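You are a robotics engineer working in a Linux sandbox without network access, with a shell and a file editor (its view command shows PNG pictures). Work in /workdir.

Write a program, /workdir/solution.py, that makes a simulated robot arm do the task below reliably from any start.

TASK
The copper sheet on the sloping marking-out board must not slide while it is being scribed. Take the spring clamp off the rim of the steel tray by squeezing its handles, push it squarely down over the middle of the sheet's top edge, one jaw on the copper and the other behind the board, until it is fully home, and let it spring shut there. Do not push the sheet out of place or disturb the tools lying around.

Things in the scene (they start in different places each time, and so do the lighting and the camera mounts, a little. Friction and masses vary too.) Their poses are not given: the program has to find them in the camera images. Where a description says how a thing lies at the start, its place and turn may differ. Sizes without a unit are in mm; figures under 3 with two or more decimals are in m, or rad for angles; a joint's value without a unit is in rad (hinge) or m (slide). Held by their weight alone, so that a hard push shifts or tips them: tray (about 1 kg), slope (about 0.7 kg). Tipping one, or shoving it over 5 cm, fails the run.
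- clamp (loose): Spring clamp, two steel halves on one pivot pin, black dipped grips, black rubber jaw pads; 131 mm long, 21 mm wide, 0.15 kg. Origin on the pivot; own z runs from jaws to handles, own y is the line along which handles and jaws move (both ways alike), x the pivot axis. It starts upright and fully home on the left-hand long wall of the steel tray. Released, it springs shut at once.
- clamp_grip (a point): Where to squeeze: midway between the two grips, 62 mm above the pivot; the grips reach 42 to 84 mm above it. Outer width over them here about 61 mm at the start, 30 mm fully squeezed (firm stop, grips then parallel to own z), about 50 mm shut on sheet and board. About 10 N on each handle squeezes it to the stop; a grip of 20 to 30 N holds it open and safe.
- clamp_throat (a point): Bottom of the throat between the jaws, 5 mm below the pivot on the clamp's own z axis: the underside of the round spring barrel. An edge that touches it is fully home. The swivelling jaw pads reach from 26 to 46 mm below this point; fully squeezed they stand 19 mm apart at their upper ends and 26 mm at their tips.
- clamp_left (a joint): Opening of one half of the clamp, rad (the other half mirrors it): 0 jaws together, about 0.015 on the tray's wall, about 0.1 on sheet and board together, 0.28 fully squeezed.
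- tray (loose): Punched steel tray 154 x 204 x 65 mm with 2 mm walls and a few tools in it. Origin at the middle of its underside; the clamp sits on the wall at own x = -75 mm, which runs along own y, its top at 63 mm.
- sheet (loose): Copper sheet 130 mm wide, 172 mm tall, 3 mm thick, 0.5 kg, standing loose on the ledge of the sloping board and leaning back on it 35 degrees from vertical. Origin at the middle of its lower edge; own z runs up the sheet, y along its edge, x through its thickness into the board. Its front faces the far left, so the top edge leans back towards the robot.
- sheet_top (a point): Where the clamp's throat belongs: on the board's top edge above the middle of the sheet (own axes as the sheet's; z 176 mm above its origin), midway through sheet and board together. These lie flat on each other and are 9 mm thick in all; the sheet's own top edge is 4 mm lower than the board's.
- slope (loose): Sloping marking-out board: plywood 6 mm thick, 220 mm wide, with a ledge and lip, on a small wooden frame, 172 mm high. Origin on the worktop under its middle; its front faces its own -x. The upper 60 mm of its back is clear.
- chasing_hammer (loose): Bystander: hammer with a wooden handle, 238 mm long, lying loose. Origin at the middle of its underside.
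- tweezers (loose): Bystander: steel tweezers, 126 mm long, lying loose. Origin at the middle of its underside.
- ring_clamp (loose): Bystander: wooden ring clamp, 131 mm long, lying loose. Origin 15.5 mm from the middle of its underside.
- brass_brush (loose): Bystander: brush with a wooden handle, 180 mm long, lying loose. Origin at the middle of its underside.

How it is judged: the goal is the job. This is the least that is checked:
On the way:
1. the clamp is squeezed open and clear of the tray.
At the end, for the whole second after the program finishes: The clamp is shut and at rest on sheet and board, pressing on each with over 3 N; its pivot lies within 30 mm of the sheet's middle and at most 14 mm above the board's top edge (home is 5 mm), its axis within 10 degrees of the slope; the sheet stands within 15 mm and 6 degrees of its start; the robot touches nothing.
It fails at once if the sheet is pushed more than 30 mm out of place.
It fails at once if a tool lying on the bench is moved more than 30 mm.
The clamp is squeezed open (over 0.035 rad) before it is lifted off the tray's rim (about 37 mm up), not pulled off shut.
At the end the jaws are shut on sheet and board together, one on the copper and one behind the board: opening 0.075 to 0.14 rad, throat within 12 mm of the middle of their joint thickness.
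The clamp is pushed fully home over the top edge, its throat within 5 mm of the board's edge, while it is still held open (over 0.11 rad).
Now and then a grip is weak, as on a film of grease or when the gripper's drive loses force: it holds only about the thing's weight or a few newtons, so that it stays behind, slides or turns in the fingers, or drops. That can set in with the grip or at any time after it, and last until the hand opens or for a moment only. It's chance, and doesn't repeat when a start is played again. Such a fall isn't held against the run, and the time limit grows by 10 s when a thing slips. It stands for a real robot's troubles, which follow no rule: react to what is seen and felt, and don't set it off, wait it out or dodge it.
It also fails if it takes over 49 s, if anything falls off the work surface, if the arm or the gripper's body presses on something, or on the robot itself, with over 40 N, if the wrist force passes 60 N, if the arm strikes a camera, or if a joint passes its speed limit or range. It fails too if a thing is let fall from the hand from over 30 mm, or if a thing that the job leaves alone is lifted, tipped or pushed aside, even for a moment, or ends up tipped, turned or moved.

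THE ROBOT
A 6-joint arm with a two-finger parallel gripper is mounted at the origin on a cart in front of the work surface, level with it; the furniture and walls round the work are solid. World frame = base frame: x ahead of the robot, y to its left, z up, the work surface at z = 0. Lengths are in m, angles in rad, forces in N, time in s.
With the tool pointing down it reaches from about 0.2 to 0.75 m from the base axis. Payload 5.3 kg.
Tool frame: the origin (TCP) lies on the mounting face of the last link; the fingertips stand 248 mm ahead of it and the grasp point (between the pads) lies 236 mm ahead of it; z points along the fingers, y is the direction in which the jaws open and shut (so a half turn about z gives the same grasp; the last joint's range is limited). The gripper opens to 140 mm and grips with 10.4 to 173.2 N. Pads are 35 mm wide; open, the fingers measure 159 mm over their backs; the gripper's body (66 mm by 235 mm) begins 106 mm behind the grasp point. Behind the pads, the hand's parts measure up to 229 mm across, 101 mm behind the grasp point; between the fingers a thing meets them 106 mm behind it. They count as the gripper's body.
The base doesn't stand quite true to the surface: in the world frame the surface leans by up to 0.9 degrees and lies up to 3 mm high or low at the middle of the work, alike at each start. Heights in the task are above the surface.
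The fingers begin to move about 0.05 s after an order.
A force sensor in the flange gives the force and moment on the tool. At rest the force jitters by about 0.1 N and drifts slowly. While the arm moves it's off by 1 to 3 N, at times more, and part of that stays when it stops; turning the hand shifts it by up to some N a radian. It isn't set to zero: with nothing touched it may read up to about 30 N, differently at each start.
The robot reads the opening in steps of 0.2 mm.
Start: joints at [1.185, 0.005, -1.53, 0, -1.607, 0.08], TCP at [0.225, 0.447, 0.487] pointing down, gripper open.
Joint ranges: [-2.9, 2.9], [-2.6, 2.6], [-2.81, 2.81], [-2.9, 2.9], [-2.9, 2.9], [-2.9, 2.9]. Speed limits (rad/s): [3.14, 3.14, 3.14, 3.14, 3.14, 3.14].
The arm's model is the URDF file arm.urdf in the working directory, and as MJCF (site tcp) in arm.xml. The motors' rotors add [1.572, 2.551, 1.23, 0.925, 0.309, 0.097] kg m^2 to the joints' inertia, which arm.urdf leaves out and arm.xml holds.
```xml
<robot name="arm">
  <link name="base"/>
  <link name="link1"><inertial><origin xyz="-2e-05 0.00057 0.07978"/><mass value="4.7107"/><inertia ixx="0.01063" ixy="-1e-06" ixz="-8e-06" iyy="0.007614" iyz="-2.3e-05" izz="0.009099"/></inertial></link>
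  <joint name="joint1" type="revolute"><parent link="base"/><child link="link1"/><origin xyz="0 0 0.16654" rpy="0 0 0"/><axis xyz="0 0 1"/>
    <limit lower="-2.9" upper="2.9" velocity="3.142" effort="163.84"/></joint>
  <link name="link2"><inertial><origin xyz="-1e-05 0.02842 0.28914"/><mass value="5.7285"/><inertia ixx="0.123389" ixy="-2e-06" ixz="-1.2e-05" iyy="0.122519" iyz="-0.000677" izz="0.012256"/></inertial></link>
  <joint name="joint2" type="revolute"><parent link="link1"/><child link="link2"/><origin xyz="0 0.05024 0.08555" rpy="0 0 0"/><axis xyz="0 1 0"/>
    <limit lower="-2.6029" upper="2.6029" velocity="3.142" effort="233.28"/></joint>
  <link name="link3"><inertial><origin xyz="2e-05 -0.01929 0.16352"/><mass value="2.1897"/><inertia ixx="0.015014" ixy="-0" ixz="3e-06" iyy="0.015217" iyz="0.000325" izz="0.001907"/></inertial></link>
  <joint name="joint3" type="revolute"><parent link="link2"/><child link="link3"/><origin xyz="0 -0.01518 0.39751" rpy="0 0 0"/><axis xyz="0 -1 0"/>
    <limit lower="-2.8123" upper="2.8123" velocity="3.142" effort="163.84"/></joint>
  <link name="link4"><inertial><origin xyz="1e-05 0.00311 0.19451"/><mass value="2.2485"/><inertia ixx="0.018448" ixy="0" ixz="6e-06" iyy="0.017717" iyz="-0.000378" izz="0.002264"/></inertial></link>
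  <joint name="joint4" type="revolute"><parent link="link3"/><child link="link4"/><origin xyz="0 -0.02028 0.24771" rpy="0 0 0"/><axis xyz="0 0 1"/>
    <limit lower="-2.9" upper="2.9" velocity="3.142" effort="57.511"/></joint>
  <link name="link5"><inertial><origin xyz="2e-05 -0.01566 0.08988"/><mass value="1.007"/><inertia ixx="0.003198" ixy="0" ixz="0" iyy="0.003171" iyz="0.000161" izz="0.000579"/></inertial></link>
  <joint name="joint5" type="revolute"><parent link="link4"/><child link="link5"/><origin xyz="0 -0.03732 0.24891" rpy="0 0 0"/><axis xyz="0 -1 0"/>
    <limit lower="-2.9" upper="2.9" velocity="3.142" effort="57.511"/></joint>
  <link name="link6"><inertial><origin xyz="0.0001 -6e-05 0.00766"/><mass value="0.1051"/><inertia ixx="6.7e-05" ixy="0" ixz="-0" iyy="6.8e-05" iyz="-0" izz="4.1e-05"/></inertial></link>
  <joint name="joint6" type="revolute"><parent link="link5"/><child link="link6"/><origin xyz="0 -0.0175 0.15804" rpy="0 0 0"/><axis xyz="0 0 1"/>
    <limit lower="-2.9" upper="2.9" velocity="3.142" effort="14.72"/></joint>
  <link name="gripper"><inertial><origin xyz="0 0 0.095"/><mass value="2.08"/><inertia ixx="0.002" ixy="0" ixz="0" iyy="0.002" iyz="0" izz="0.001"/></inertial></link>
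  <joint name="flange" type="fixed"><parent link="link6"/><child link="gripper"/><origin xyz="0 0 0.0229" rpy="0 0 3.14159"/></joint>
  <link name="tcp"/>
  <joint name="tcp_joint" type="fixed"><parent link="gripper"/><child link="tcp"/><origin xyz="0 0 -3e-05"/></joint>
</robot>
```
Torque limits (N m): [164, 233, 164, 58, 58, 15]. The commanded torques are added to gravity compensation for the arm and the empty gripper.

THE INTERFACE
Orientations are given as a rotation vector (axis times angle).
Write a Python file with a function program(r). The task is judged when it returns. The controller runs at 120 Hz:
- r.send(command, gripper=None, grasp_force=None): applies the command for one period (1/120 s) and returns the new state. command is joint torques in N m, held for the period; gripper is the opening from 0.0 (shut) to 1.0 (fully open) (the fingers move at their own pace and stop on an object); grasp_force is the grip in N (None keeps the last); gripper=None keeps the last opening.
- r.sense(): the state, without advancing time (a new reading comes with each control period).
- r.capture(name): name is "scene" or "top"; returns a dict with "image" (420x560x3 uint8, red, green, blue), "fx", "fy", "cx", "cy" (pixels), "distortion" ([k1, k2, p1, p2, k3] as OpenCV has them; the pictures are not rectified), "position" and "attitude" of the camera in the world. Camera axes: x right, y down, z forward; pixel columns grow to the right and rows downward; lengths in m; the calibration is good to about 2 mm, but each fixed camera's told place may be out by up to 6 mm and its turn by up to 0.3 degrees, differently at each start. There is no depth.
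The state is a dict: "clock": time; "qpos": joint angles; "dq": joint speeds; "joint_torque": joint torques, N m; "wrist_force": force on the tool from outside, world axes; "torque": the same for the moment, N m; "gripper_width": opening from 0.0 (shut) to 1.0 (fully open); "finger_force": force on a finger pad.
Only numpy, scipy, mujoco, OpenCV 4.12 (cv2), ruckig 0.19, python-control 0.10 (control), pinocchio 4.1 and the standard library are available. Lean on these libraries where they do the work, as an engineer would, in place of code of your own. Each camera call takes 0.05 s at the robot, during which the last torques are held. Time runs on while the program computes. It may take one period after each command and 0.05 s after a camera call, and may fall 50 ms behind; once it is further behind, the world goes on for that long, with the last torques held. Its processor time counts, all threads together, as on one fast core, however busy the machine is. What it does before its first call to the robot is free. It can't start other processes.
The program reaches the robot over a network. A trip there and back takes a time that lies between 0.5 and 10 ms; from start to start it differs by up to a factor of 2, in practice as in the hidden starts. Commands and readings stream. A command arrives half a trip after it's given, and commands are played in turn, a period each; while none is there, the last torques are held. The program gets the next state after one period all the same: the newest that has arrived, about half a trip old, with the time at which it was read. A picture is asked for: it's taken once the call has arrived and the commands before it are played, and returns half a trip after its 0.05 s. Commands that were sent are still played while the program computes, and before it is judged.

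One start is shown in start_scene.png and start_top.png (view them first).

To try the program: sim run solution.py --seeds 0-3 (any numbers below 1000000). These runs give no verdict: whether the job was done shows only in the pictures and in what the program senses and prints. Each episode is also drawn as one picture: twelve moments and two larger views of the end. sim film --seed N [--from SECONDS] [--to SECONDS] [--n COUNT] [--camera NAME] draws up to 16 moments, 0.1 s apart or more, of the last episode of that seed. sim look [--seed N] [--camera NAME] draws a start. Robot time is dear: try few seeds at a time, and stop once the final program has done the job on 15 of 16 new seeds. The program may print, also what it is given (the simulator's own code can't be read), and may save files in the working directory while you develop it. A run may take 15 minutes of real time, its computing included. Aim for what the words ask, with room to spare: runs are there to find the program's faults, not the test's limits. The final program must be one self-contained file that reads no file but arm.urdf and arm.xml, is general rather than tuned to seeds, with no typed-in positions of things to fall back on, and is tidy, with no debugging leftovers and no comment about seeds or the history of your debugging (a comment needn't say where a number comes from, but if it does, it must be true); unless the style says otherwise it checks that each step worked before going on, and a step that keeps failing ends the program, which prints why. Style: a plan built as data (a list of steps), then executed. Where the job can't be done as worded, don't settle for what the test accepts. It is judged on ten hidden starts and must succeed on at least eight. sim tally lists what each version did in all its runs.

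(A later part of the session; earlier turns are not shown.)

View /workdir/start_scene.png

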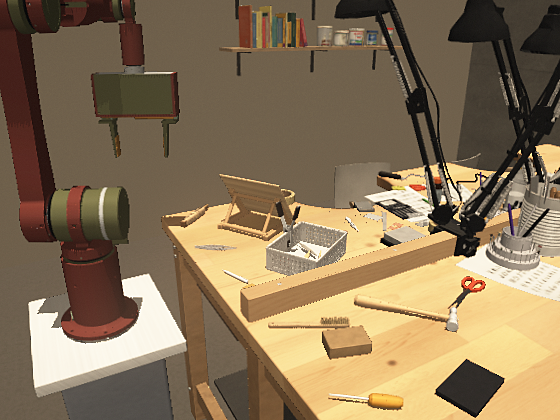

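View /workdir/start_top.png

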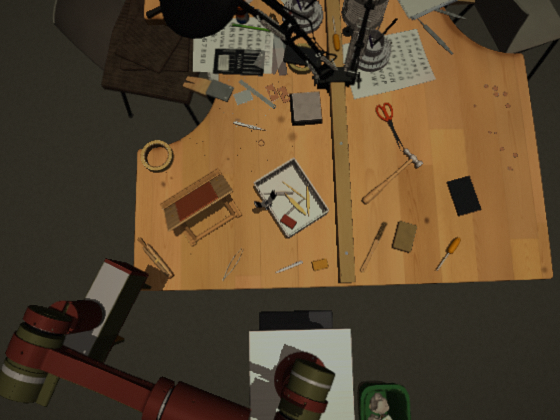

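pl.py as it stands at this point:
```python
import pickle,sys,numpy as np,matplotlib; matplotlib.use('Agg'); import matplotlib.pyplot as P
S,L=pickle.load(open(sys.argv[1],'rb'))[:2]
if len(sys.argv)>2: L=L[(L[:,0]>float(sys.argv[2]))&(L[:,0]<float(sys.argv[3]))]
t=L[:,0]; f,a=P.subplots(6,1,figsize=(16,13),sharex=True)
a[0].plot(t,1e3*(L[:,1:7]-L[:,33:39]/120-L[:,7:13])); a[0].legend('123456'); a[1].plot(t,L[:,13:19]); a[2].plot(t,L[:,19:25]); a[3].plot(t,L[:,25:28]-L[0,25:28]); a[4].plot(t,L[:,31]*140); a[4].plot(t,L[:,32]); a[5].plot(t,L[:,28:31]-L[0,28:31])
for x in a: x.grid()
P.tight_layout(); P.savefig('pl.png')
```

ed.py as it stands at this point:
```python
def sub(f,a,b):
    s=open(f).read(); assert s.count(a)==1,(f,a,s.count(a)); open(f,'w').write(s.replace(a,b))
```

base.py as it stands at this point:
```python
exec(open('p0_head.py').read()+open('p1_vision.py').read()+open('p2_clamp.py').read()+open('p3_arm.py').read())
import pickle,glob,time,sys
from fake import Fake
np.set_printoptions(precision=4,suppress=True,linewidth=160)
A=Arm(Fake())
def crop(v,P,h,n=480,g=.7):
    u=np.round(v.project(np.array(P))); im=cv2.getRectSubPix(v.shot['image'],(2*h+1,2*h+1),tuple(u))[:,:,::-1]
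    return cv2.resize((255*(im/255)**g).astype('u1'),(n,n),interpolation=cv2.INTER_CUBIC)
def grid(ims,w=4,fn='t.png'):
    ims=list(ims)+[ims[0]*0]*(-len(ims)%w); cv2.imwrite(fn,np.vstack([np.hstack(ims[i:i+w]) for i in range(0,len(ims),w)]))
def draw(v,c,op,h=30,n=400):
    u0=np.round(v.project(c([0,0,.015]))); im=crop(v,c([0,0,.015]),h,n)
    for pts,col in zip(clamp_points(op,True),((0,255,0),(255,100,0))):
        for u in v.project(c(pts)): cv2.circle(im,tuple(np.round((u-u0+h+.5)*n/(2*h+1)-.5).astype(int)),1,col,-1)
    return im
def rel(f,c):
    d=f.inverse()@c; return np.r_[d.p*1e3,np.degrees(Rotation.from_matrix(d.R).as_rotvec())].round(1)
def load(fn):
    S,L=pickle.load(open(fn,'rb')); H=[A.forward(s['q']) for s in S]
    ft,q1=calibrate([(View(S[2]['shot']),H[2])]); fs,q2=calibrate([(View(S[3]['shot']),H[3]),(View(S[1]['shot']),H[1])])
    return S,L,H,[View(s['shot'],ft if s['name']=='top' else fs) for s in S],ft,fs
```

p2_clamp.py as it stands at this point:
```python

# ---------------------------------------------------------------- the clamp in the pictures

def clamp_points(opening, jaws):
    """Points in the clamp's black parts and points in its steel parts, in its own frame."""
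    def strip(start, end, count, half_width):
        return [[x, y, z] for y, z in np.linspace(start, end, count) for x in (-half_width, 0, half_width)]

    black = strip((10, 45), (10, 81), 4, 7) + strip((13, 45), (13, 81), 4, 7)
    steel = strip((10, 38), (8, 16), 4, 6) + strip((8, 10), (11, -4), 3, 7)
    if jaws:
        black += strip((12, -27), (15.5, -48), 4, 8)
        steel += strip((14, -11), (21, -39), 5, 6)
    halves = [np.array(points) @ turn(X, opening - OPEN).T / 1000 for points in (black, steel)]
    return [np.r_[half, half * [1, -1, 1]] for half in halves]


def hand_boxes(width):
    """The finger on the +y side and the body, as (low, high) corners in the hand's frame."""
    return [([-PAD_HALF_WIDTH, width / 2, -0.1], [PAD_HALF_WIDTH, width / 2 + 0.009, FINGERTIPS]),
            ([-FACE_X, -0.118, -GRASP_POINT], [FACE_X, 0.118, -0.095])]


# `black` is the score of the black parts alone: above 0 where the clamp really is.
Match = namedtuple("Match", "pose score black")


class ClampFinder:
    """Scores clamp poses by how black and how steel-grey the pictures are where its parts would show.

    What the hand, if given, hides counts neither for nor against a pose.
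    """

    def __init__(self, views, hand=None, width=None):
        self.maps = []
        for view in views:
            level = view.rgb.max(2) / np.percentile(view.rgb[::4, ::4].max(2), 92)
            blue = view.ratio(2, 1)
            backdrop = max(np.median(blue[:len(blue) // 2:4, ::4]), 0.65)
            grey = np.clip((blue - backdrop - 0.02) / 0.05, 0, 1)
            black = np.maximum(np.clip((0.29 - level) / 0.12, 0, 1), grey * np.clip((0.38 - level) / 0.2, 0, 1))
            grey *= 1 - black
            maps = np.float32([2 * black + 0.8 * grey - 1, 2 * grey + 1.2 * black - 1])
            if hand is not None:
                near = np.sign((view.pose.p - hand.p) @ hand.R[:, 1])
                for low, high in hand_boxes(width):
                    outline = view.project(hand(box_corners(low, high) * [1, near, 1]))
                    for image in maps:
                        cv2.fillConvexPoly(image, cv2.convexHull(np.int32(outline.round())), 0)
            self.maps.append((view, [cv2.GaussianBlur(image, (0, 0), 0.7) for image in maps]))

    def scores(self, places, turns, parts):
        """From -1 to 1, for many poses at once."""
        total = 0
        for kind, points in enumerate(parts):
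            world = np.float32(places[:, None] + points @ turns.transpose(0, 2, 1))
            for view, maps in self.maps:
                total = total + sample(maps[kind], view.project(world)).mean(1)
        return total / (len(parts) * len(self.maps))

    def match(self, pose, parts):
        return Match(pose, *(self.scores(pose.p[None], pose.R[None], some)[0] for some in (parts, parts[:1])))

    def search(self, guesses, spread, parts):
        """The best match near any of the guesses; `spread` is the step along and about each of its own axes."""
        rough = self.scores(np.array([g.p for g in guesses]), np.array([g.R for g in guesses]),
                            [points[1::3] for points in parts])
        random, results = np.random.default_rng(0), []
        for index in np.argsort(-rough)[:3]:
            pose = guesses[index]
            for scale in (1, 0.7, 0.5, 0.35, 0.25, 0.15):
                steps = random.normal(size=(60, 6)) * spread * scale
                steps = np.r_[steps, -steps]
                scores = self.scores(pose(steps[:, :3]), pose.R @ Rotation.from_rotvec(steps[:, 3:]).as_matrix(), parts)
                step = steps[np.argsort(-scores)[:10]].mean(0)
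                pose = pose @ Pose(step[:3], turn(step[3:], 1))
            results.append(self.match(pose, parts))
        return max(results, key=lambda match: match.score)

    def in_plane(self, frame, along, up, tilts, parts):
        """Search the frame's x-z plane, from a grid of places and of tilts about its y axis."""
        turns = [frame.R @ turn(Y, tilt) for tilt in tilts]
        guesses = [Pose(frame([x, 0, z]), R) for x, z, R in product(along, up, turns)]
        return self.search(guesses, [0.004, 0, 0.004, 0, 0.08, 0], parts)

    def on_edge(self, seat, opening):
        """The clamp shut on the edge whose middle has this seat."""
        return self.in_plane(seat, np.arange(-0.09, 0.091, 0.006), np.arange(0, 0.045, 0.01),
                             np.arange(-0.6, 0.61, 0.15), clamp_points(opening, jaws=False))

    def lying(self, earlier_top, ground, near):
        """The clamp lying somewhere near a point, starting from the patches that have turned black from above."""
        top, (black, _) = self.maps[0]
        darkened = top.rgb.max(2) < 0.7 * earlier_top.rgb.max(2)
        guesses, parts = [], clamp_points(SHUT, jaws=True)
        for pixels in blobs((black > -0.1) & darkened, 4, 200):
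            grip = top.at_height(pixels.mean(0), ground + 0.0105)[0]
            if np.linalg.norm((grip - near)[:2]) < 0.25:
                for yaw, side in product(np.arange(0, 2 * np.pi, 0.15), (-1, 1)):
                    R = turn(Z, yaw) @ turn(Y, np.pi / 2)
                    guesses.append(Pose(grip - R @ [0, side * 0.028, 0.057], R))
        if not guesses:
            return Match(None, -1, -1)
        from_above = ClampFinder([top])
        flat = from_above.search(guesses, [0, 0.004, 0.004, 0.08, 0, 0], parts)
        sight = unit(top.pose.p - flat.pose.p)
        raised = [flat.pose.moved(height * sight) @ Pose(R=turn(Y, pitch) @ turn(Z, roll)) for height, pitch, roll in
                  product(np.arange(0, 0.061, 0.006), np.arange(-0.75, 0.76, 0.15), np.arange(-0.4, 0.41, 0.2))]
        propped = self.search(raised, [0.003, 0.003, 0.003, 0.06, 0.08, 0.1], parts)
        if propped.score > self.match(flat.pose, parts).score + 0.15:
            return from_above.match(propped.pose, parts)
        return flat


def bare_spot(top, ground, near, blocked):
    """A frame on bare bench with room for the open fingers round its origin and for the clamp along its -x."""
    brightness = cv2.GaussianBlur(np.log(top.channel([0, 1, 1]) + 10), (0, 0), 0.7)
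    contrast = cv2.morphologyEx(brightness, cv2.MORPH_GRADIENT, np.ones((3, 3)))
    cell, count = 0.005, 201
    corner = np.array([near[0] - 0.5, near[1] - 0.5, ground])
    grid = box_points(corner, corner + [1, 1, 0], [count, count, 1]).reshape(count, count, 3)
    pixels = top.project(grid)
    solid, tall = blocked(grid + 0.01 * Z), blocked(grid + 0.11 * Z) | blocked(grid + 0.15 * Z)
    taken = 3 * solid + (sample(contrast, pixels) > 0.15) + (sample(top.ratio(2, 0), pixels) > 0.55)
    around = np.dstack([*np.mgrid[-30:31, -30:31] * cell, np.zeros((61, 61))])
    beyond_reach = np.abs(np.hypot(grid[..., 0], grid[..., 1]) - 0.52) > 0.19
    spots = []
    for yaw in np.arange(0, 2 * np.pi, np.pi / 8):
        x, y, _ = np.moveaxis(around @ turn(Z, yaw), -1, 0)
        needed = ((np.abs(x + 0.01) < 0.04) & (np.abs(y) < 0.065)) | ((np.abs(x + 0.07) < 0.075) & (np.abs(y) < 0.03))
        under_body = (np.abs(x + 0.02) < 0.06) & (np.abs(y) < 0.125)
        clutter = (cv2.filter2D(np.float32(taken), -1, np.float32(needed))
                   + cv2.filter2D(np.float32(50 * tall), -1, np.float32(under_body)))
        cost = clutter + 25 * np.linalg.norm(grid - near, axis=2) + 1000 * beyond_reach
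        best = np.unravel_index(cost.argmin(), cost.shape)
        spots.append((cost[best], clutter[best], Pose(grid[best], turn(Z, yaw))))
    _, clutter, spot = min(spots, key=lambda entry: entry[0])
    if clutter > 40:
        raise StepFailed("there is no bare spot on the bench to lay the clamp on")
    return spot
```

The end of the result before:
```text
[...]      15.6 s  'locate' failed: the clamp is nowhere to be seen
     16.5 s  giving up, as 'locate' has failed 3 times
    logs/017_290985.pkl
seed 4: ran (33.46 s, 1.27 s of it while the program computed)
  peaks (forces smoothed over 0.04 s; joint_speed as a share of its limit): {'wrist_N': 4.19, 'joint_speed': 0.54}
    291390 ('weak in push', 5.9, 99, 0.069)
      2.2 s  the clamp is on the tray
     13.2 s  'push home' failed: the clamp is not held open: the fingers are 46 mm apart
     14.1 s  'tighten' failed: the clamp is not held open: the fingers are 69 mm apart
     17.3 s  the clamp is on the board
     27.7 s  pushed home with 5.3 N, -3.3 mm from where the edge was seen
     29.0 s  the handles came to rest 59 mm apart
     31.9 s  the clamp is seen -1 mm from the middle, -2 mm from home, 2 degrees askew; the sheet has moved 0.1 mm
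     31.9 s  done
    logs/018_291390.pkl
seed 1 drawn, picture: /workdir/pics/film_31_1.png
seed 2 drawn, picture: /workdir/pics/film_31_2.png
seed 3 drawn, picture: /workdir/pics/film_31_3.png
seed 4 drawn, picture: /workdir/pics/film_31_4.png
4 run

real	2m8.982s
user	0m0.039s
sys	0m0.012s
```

```bash
cd /workdir; cat > t5.py <<'E'
exec(open('base.py').read()+open('p4_job.py').read())
ims=[]
for n in sys.argv[1:]:
    S,L,H,V,ft,fs=load(glob.glob(f'logs/{n}*')[0]); b=fit_board(V[0],V[1]); g=b.p[2]-BOARD_HEIGHT
    ks=[k for k in range(4,len(S)-1) if S[k]['name']=='top']
    for k in ks[:1]+ks[-1:]:
        t=time.time(); m=ClampFinder(V[k:k+2]).lying(V[0],g,np.array([.5,.22,0]) if n!='019' else np.array([.56,-.2,0])); print(n,S[k]['t'],m.pose and (m.pose.p,m.pose.R[2]),m[1:],time.time()-t)
        c=m.pose or Pose([.5,.25,0]); ims+=[draw(V[k],c,0,45,480),draw(V[k+1],c,0,45,480)]
grid(ims)
E
python t5.py 020 019 017; python pl.py logs/019* 10 30
```

View /workdir/t.png

View /workdir/pics/film_31_2.png

View /workdir/pl.png

```text
020 13.3583 (array([0.612 , 0.0779, 0.0066]), array([-1., -0.,  0.])) (np.float32(0.5163686), np.float32(0.15470755)) 0.3090324401855469
020 44.575 (array([0.611 , 0.0839, 0.0252]), array([-0.8838, -0.3293,  0.3325])) (np.float32(0.5924868), np.float32(0.21815164)) 0.31463170051574707
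019 20.8083 None (-1, -1) 0.1362001895904541
019 43.9833 None (-1, -1) 0.08689355850219727
017 14.0667 (array([0.436 , 0.2266, 0.0071]), array([-1.,  0.,  0.])) (np.float32(-0.09061437), np.float32(-0.13442707)) 0.29595255851745605
017 15.6667 (array([0.4359, 0.2267, 0.0071]), array([-1.,  0.,  0.])) (np.float32(-0.09245768), np.float32(-0.13873315)) 0.2870757579803467
```

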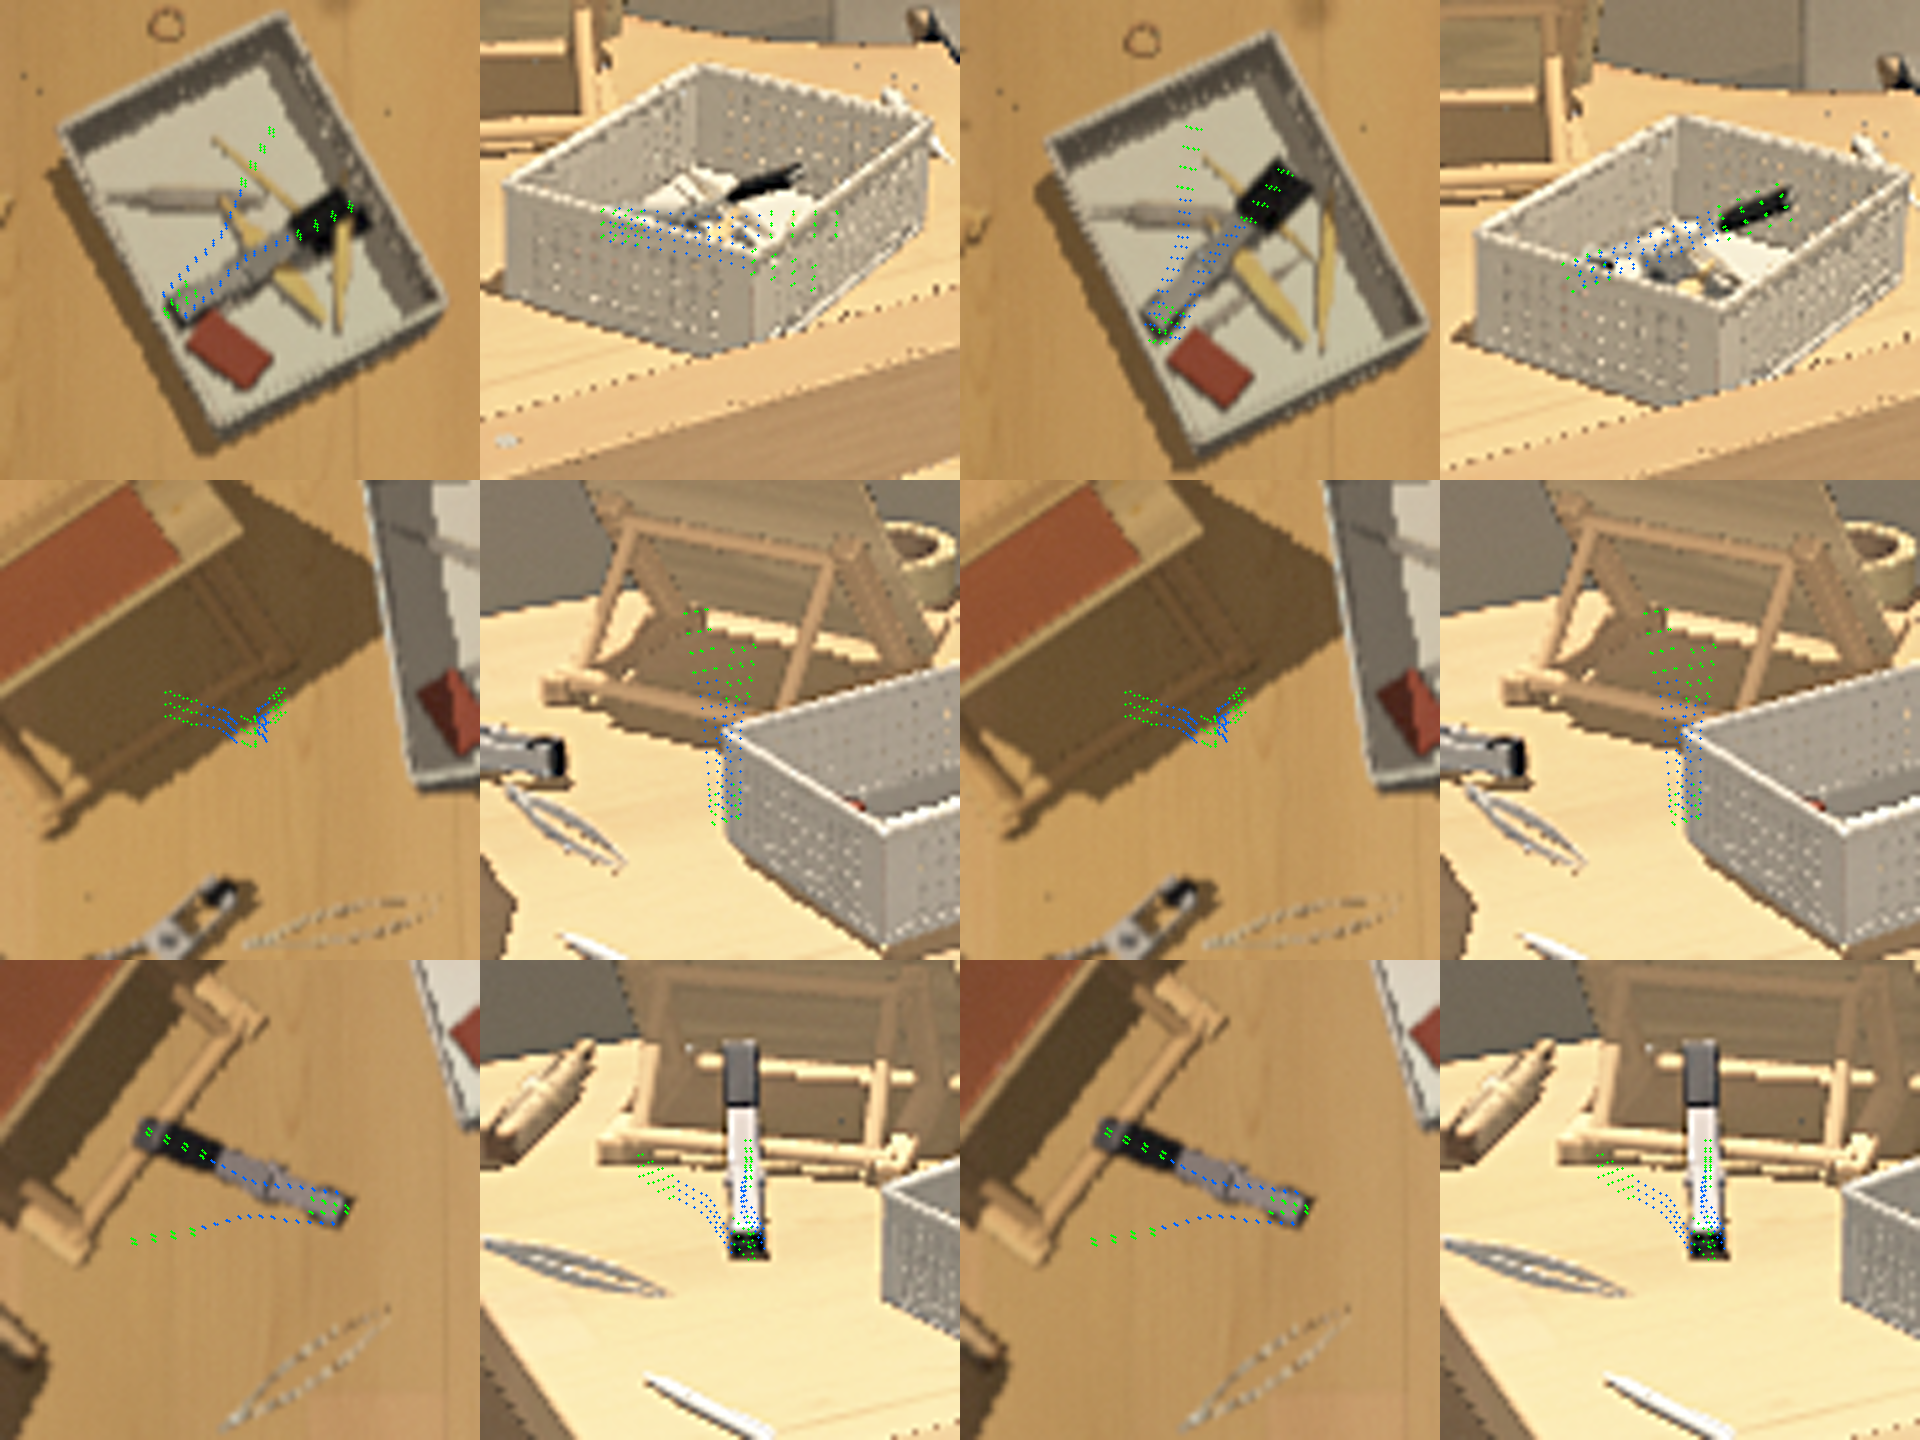

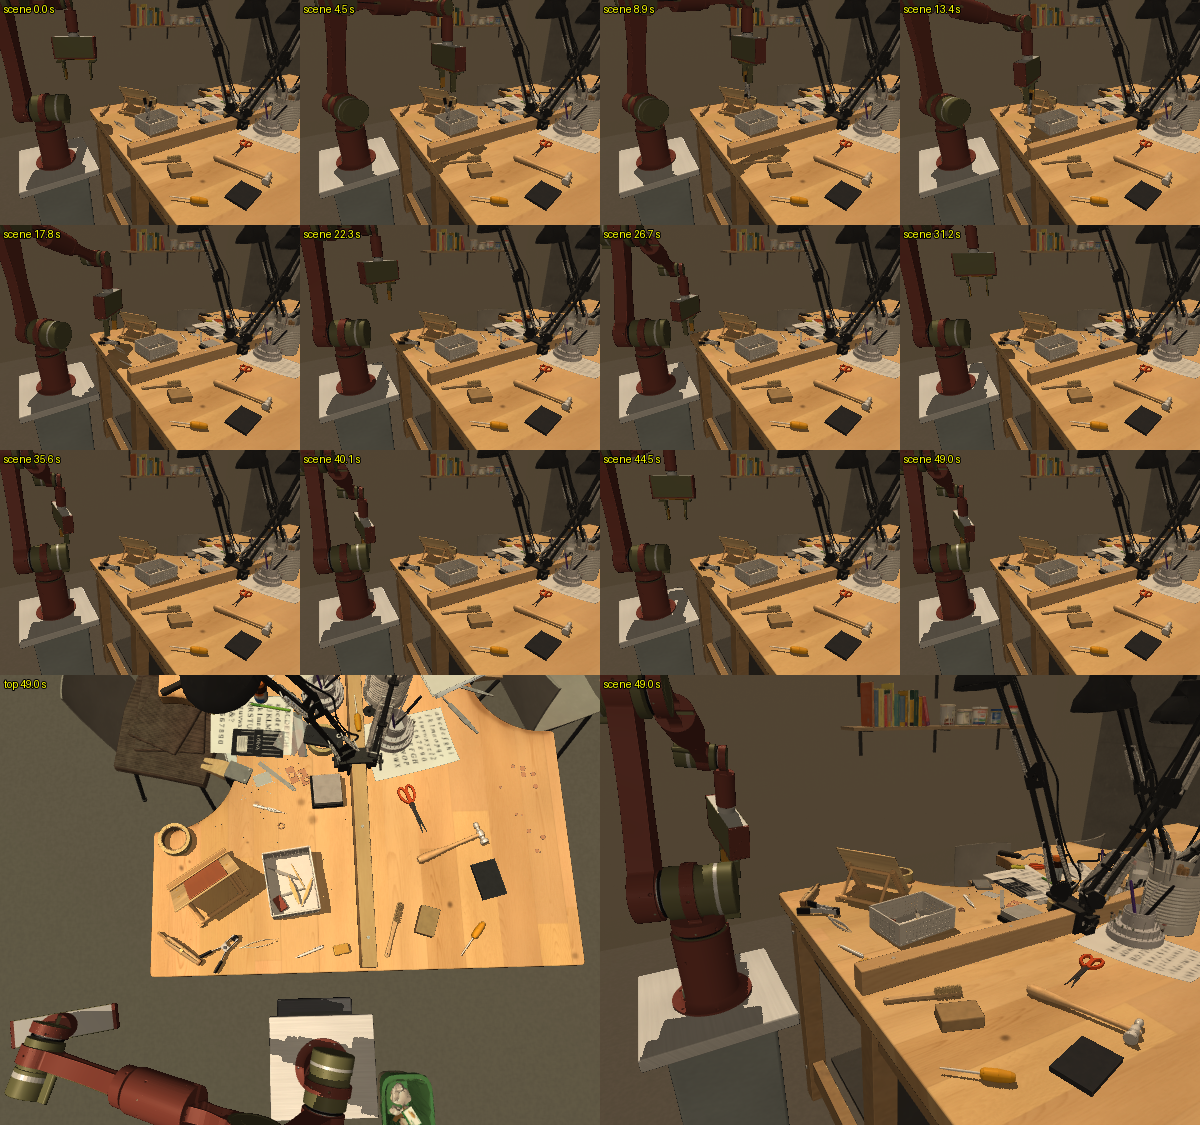

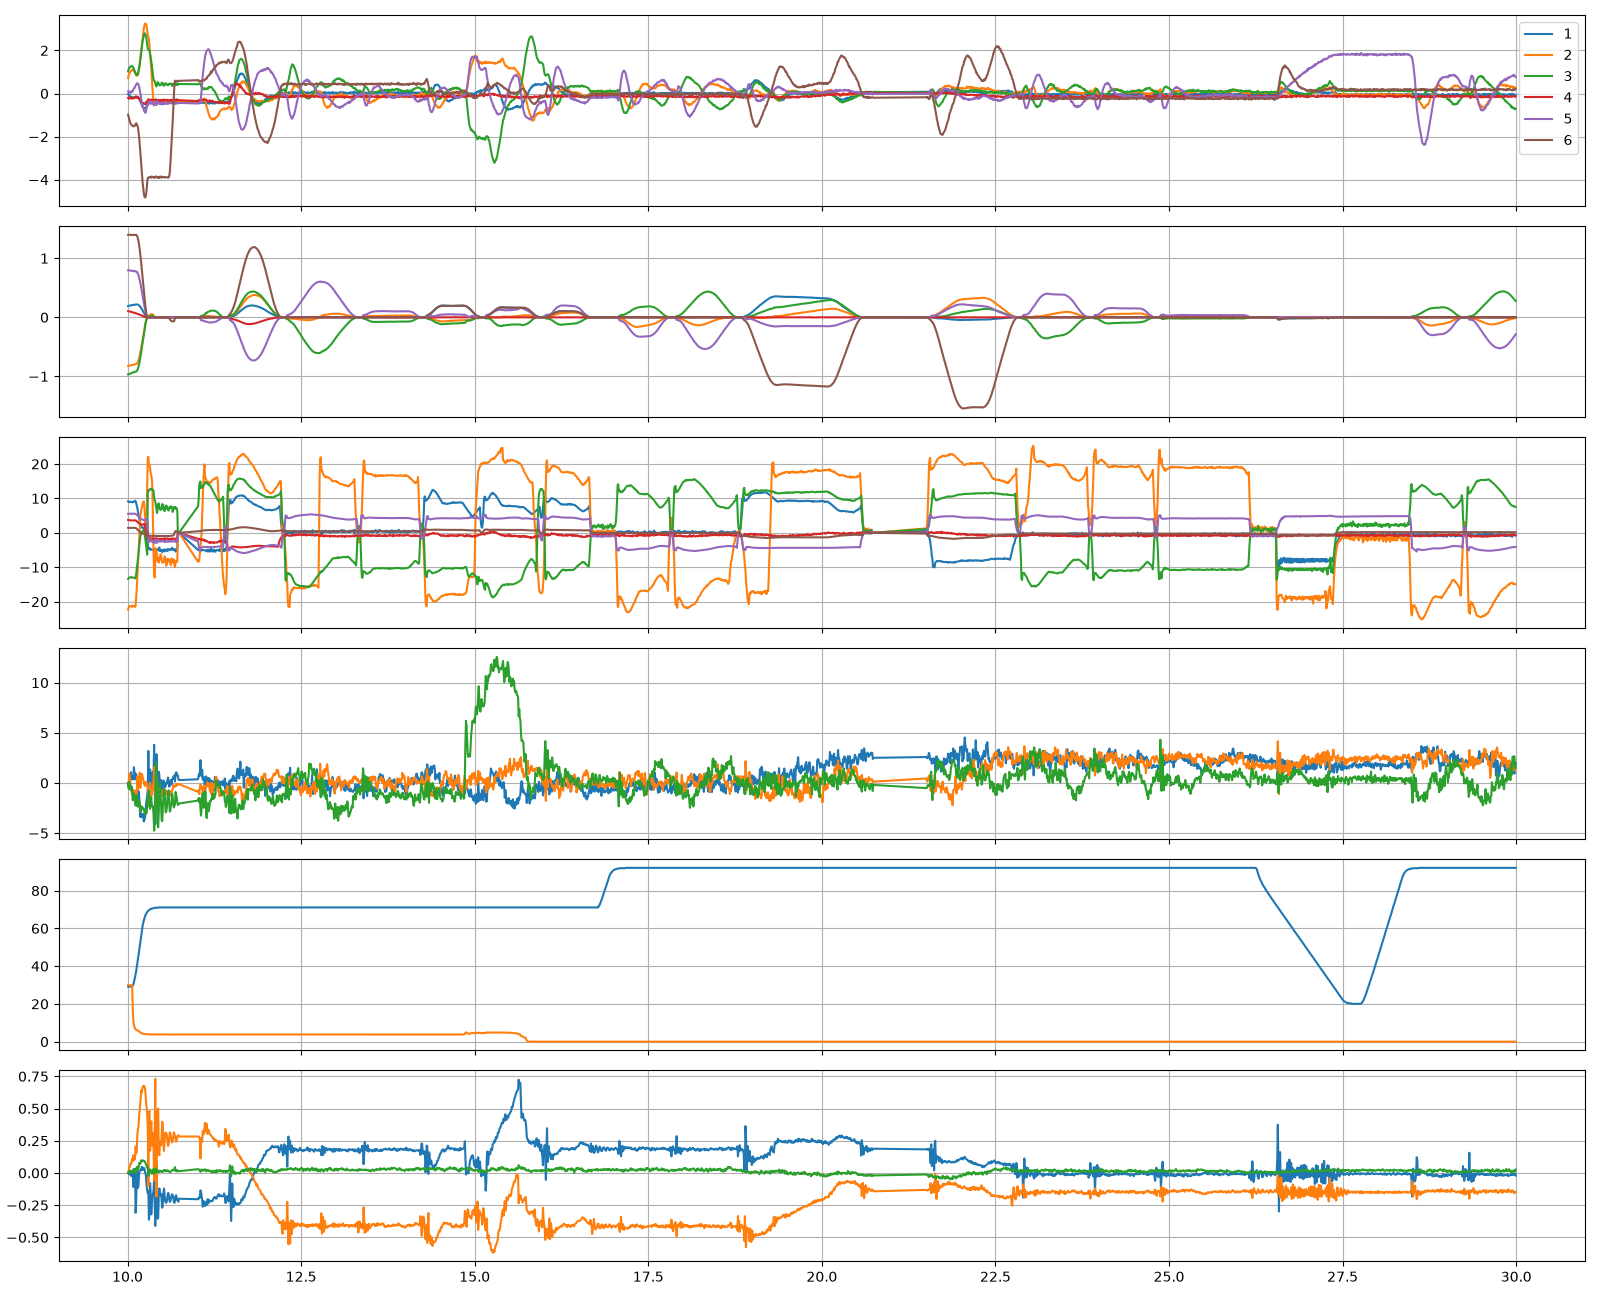

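```bash
cd /workdir; python - <<'E'
from ed import sub
s=open('p2_clamp.py').read()
a=s.index("    def lying("); b=s.index("def bare_spot")
s=s[:a]+'''
def bench_mask(top):
    """The pixels within the outline of the largest wood-coloured area."""
    wood = (top.ratio(2, 0) < 0.55) & (top.rgb[..., 0] > 0.35 * np.percentile(top.rgb[::4, ::4, 0], 92))
    outlines = cv2.findContours(np.uint8(wood), cv2.RETR_EXTERNAL, cv2.CHAIN_APPROX_SIMPLE)[0]
    return cv2.fillPoly(np.zeros(wood.shape, np.uint8), [max(outlines, key=cv2.contourArea)], 1) > 0


def find_lying(views, earlier, ground, near):
    """The clamp lying on its side or on its back, flat or propped up, where the pictures have changed."""
    changed = [np.abs(view.rgb - before.rgb).max(2) > 14 for view, before in zip(views, earlier)]
    changed[0] &= bench_mask(earlier[0])
    both, above = ClampFinder(views, within=changed), ClampFinder(views[:1], within=changed)
    top, (black, _) = above.maps[0]
    patches = [pixels for pixels in blobs(black > -0.1, 4, 300)
               if np.linalg.norm((top.at_height(pixels.mean(0), ground)[0] - near)[:2]) < 0.25]
    if not patches:
        return None
    parts, results = clamp_points(SHUT, jaws=True), []
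    for R, pivot_height, sides, spread in (
            (turn(Y, np.pi / 2), 0.0105, (-1, 1), [0, 0.004, 0.004, 0.08, 0, 0]),
            (turn(Y, np.pi / 2 - 0.215) @ turn(Z, np.pi / 2), 0.0203, (1,), [0.004, 0, 0.004, 0, 0.08, 0])):
        guesses = []
        for pixels, side in product(patches, sides):
            grip = R @ [0, side * 0.028, 0.057]
            seen = top.at_height(pixels.mean(0), ground + pivot_height + grip[2])[0]
            guesses += [Pose(seen - turn(Z, yaw) @ grip, turn(Z, yaw) @ R) for yaw in np.arange(0, 2 * np.pi, 0.15)]
        flat = above.search(guesses, spread, parts).pose
        sight, across = unit(top.pose.p - flat.p), unit(np.cross(Z, flat.R[:, 2]))
        raised = [Pose(flat.p + height * sight, turn(across, pitch) @ flat.R @ turn(Z, roll)) for height, pitch, roll in
                  product(np.arange(0, 0.049, 0.006), np.arange(-0.6, 0.61, 0.15), (-0.3, 0, 0.3))]
        propped = both.search(raised, [0.003, 0.003, 0.003, 0.06, 0.06, 0.1], parts).pose
        for pose, bonus in ((flat, 0.12), (propped, 0)):
            gaps = np.linalg.norm(np.vstack(patches)[:, None] - top.project(pose(parts[0])), axis=2).min(1)
            results.append((both.match(pose, parts).score + np.mean(gaps < 3) + bonus, pose))
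    pose = max(results, key=lambda result: result[0])[1]
    return pose if above.match(pose, parts).black > -0.1 else None


'''+s[b:]
s=s.replace('''hand=None, width=None):
        self.maps = []
        for view in views:''','''hand=None, width=None, within=(True, True)):
        self.maps = []
        for view, allowed in zip(views, within):''')
s=s.replace("maps = np.float32([2 * black + 0.8 * grey - 1, 2 * grey + 1.2 * black - 1])","maps = np.float32([2 * black + 0.8 * grey, 2 * grey + 1.2 * black]) * allowed - 1")
s=s.replace("    What the hand, if given, hides counts neither for nor against a pose.","    What the hand, if given, hides counts neither for nor against a pose; `within` masks where the clamp may be.")
s=s.replace("(sample(top.ratio(2, 0), pixels) > 0.55)\n","(sample(top.ratio(2, 0), pixels) > 0.55)\n    taken += 3 * (sample(cv2.erode(np.uint8(bench_mask(top)), np.ones((21, 21))), pixels) == 0)\n")
open('p2_clamp.py','w').write(s)
E
cat > t5.py <<'E'
exec(open('base.py').read()+open('p4_job.py').read())
ims=[]
for n in sys.argv[1:]:
    S,L,H,V,ft,fs=load(glob.glob(f'logs/{n}*')[0]); b=fit_board(V[0],V[1]); g=b.p[2]-BOARD_HEIGHT
    ks=[k for k in range(4,len(S)-1) if S[k]['name']=='top']
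    for k in ks[:1]+ks[-1:] if n in('020',) else ks[:1] if n<'020' else ks[:3]:
        t=time.time(); m=find_lying(V[k:k+2],V[:2],g,np.array([.47,.22,0])); print(n,S[k]['t'],m and (m.p,m.R[2]),time.time()-t)
        c=m or Pose([.5,.25,0]); ims+=[draw(V[k],c,0,45,480),draw(V[k+1],c,0,45,480)]
grid(ims)
E
python t5.py 020 019 017 016
```

View /workdir/t.png

```text
020 13.3583 (array([0.5997, 0.057 , 0.0434]), array([-0.1867,  0.9129, -0.3629])) 0.40537023544311523
020 44.575 (array([0.6158, 0.0624, 0.0476]), array([-0.2671,  0.9325, -0.2431])) 0.37312865257263184
019 20.8083 (array([0.3655, 0.2938, 0.0072]), array([-1.,  0.,  0.])) 0.40117573738098145
017 14.0667 (array([0.4471, 0.2237, 0.0174]), array([0.003 , 0.977 , 0.2133])) 0.39306044578552246
016 19.8083 (array([0.4161, 0.2927, 0.0135]), array([-0.9459,  0.317 ,  0.0693])) 0.4051401615142822
```

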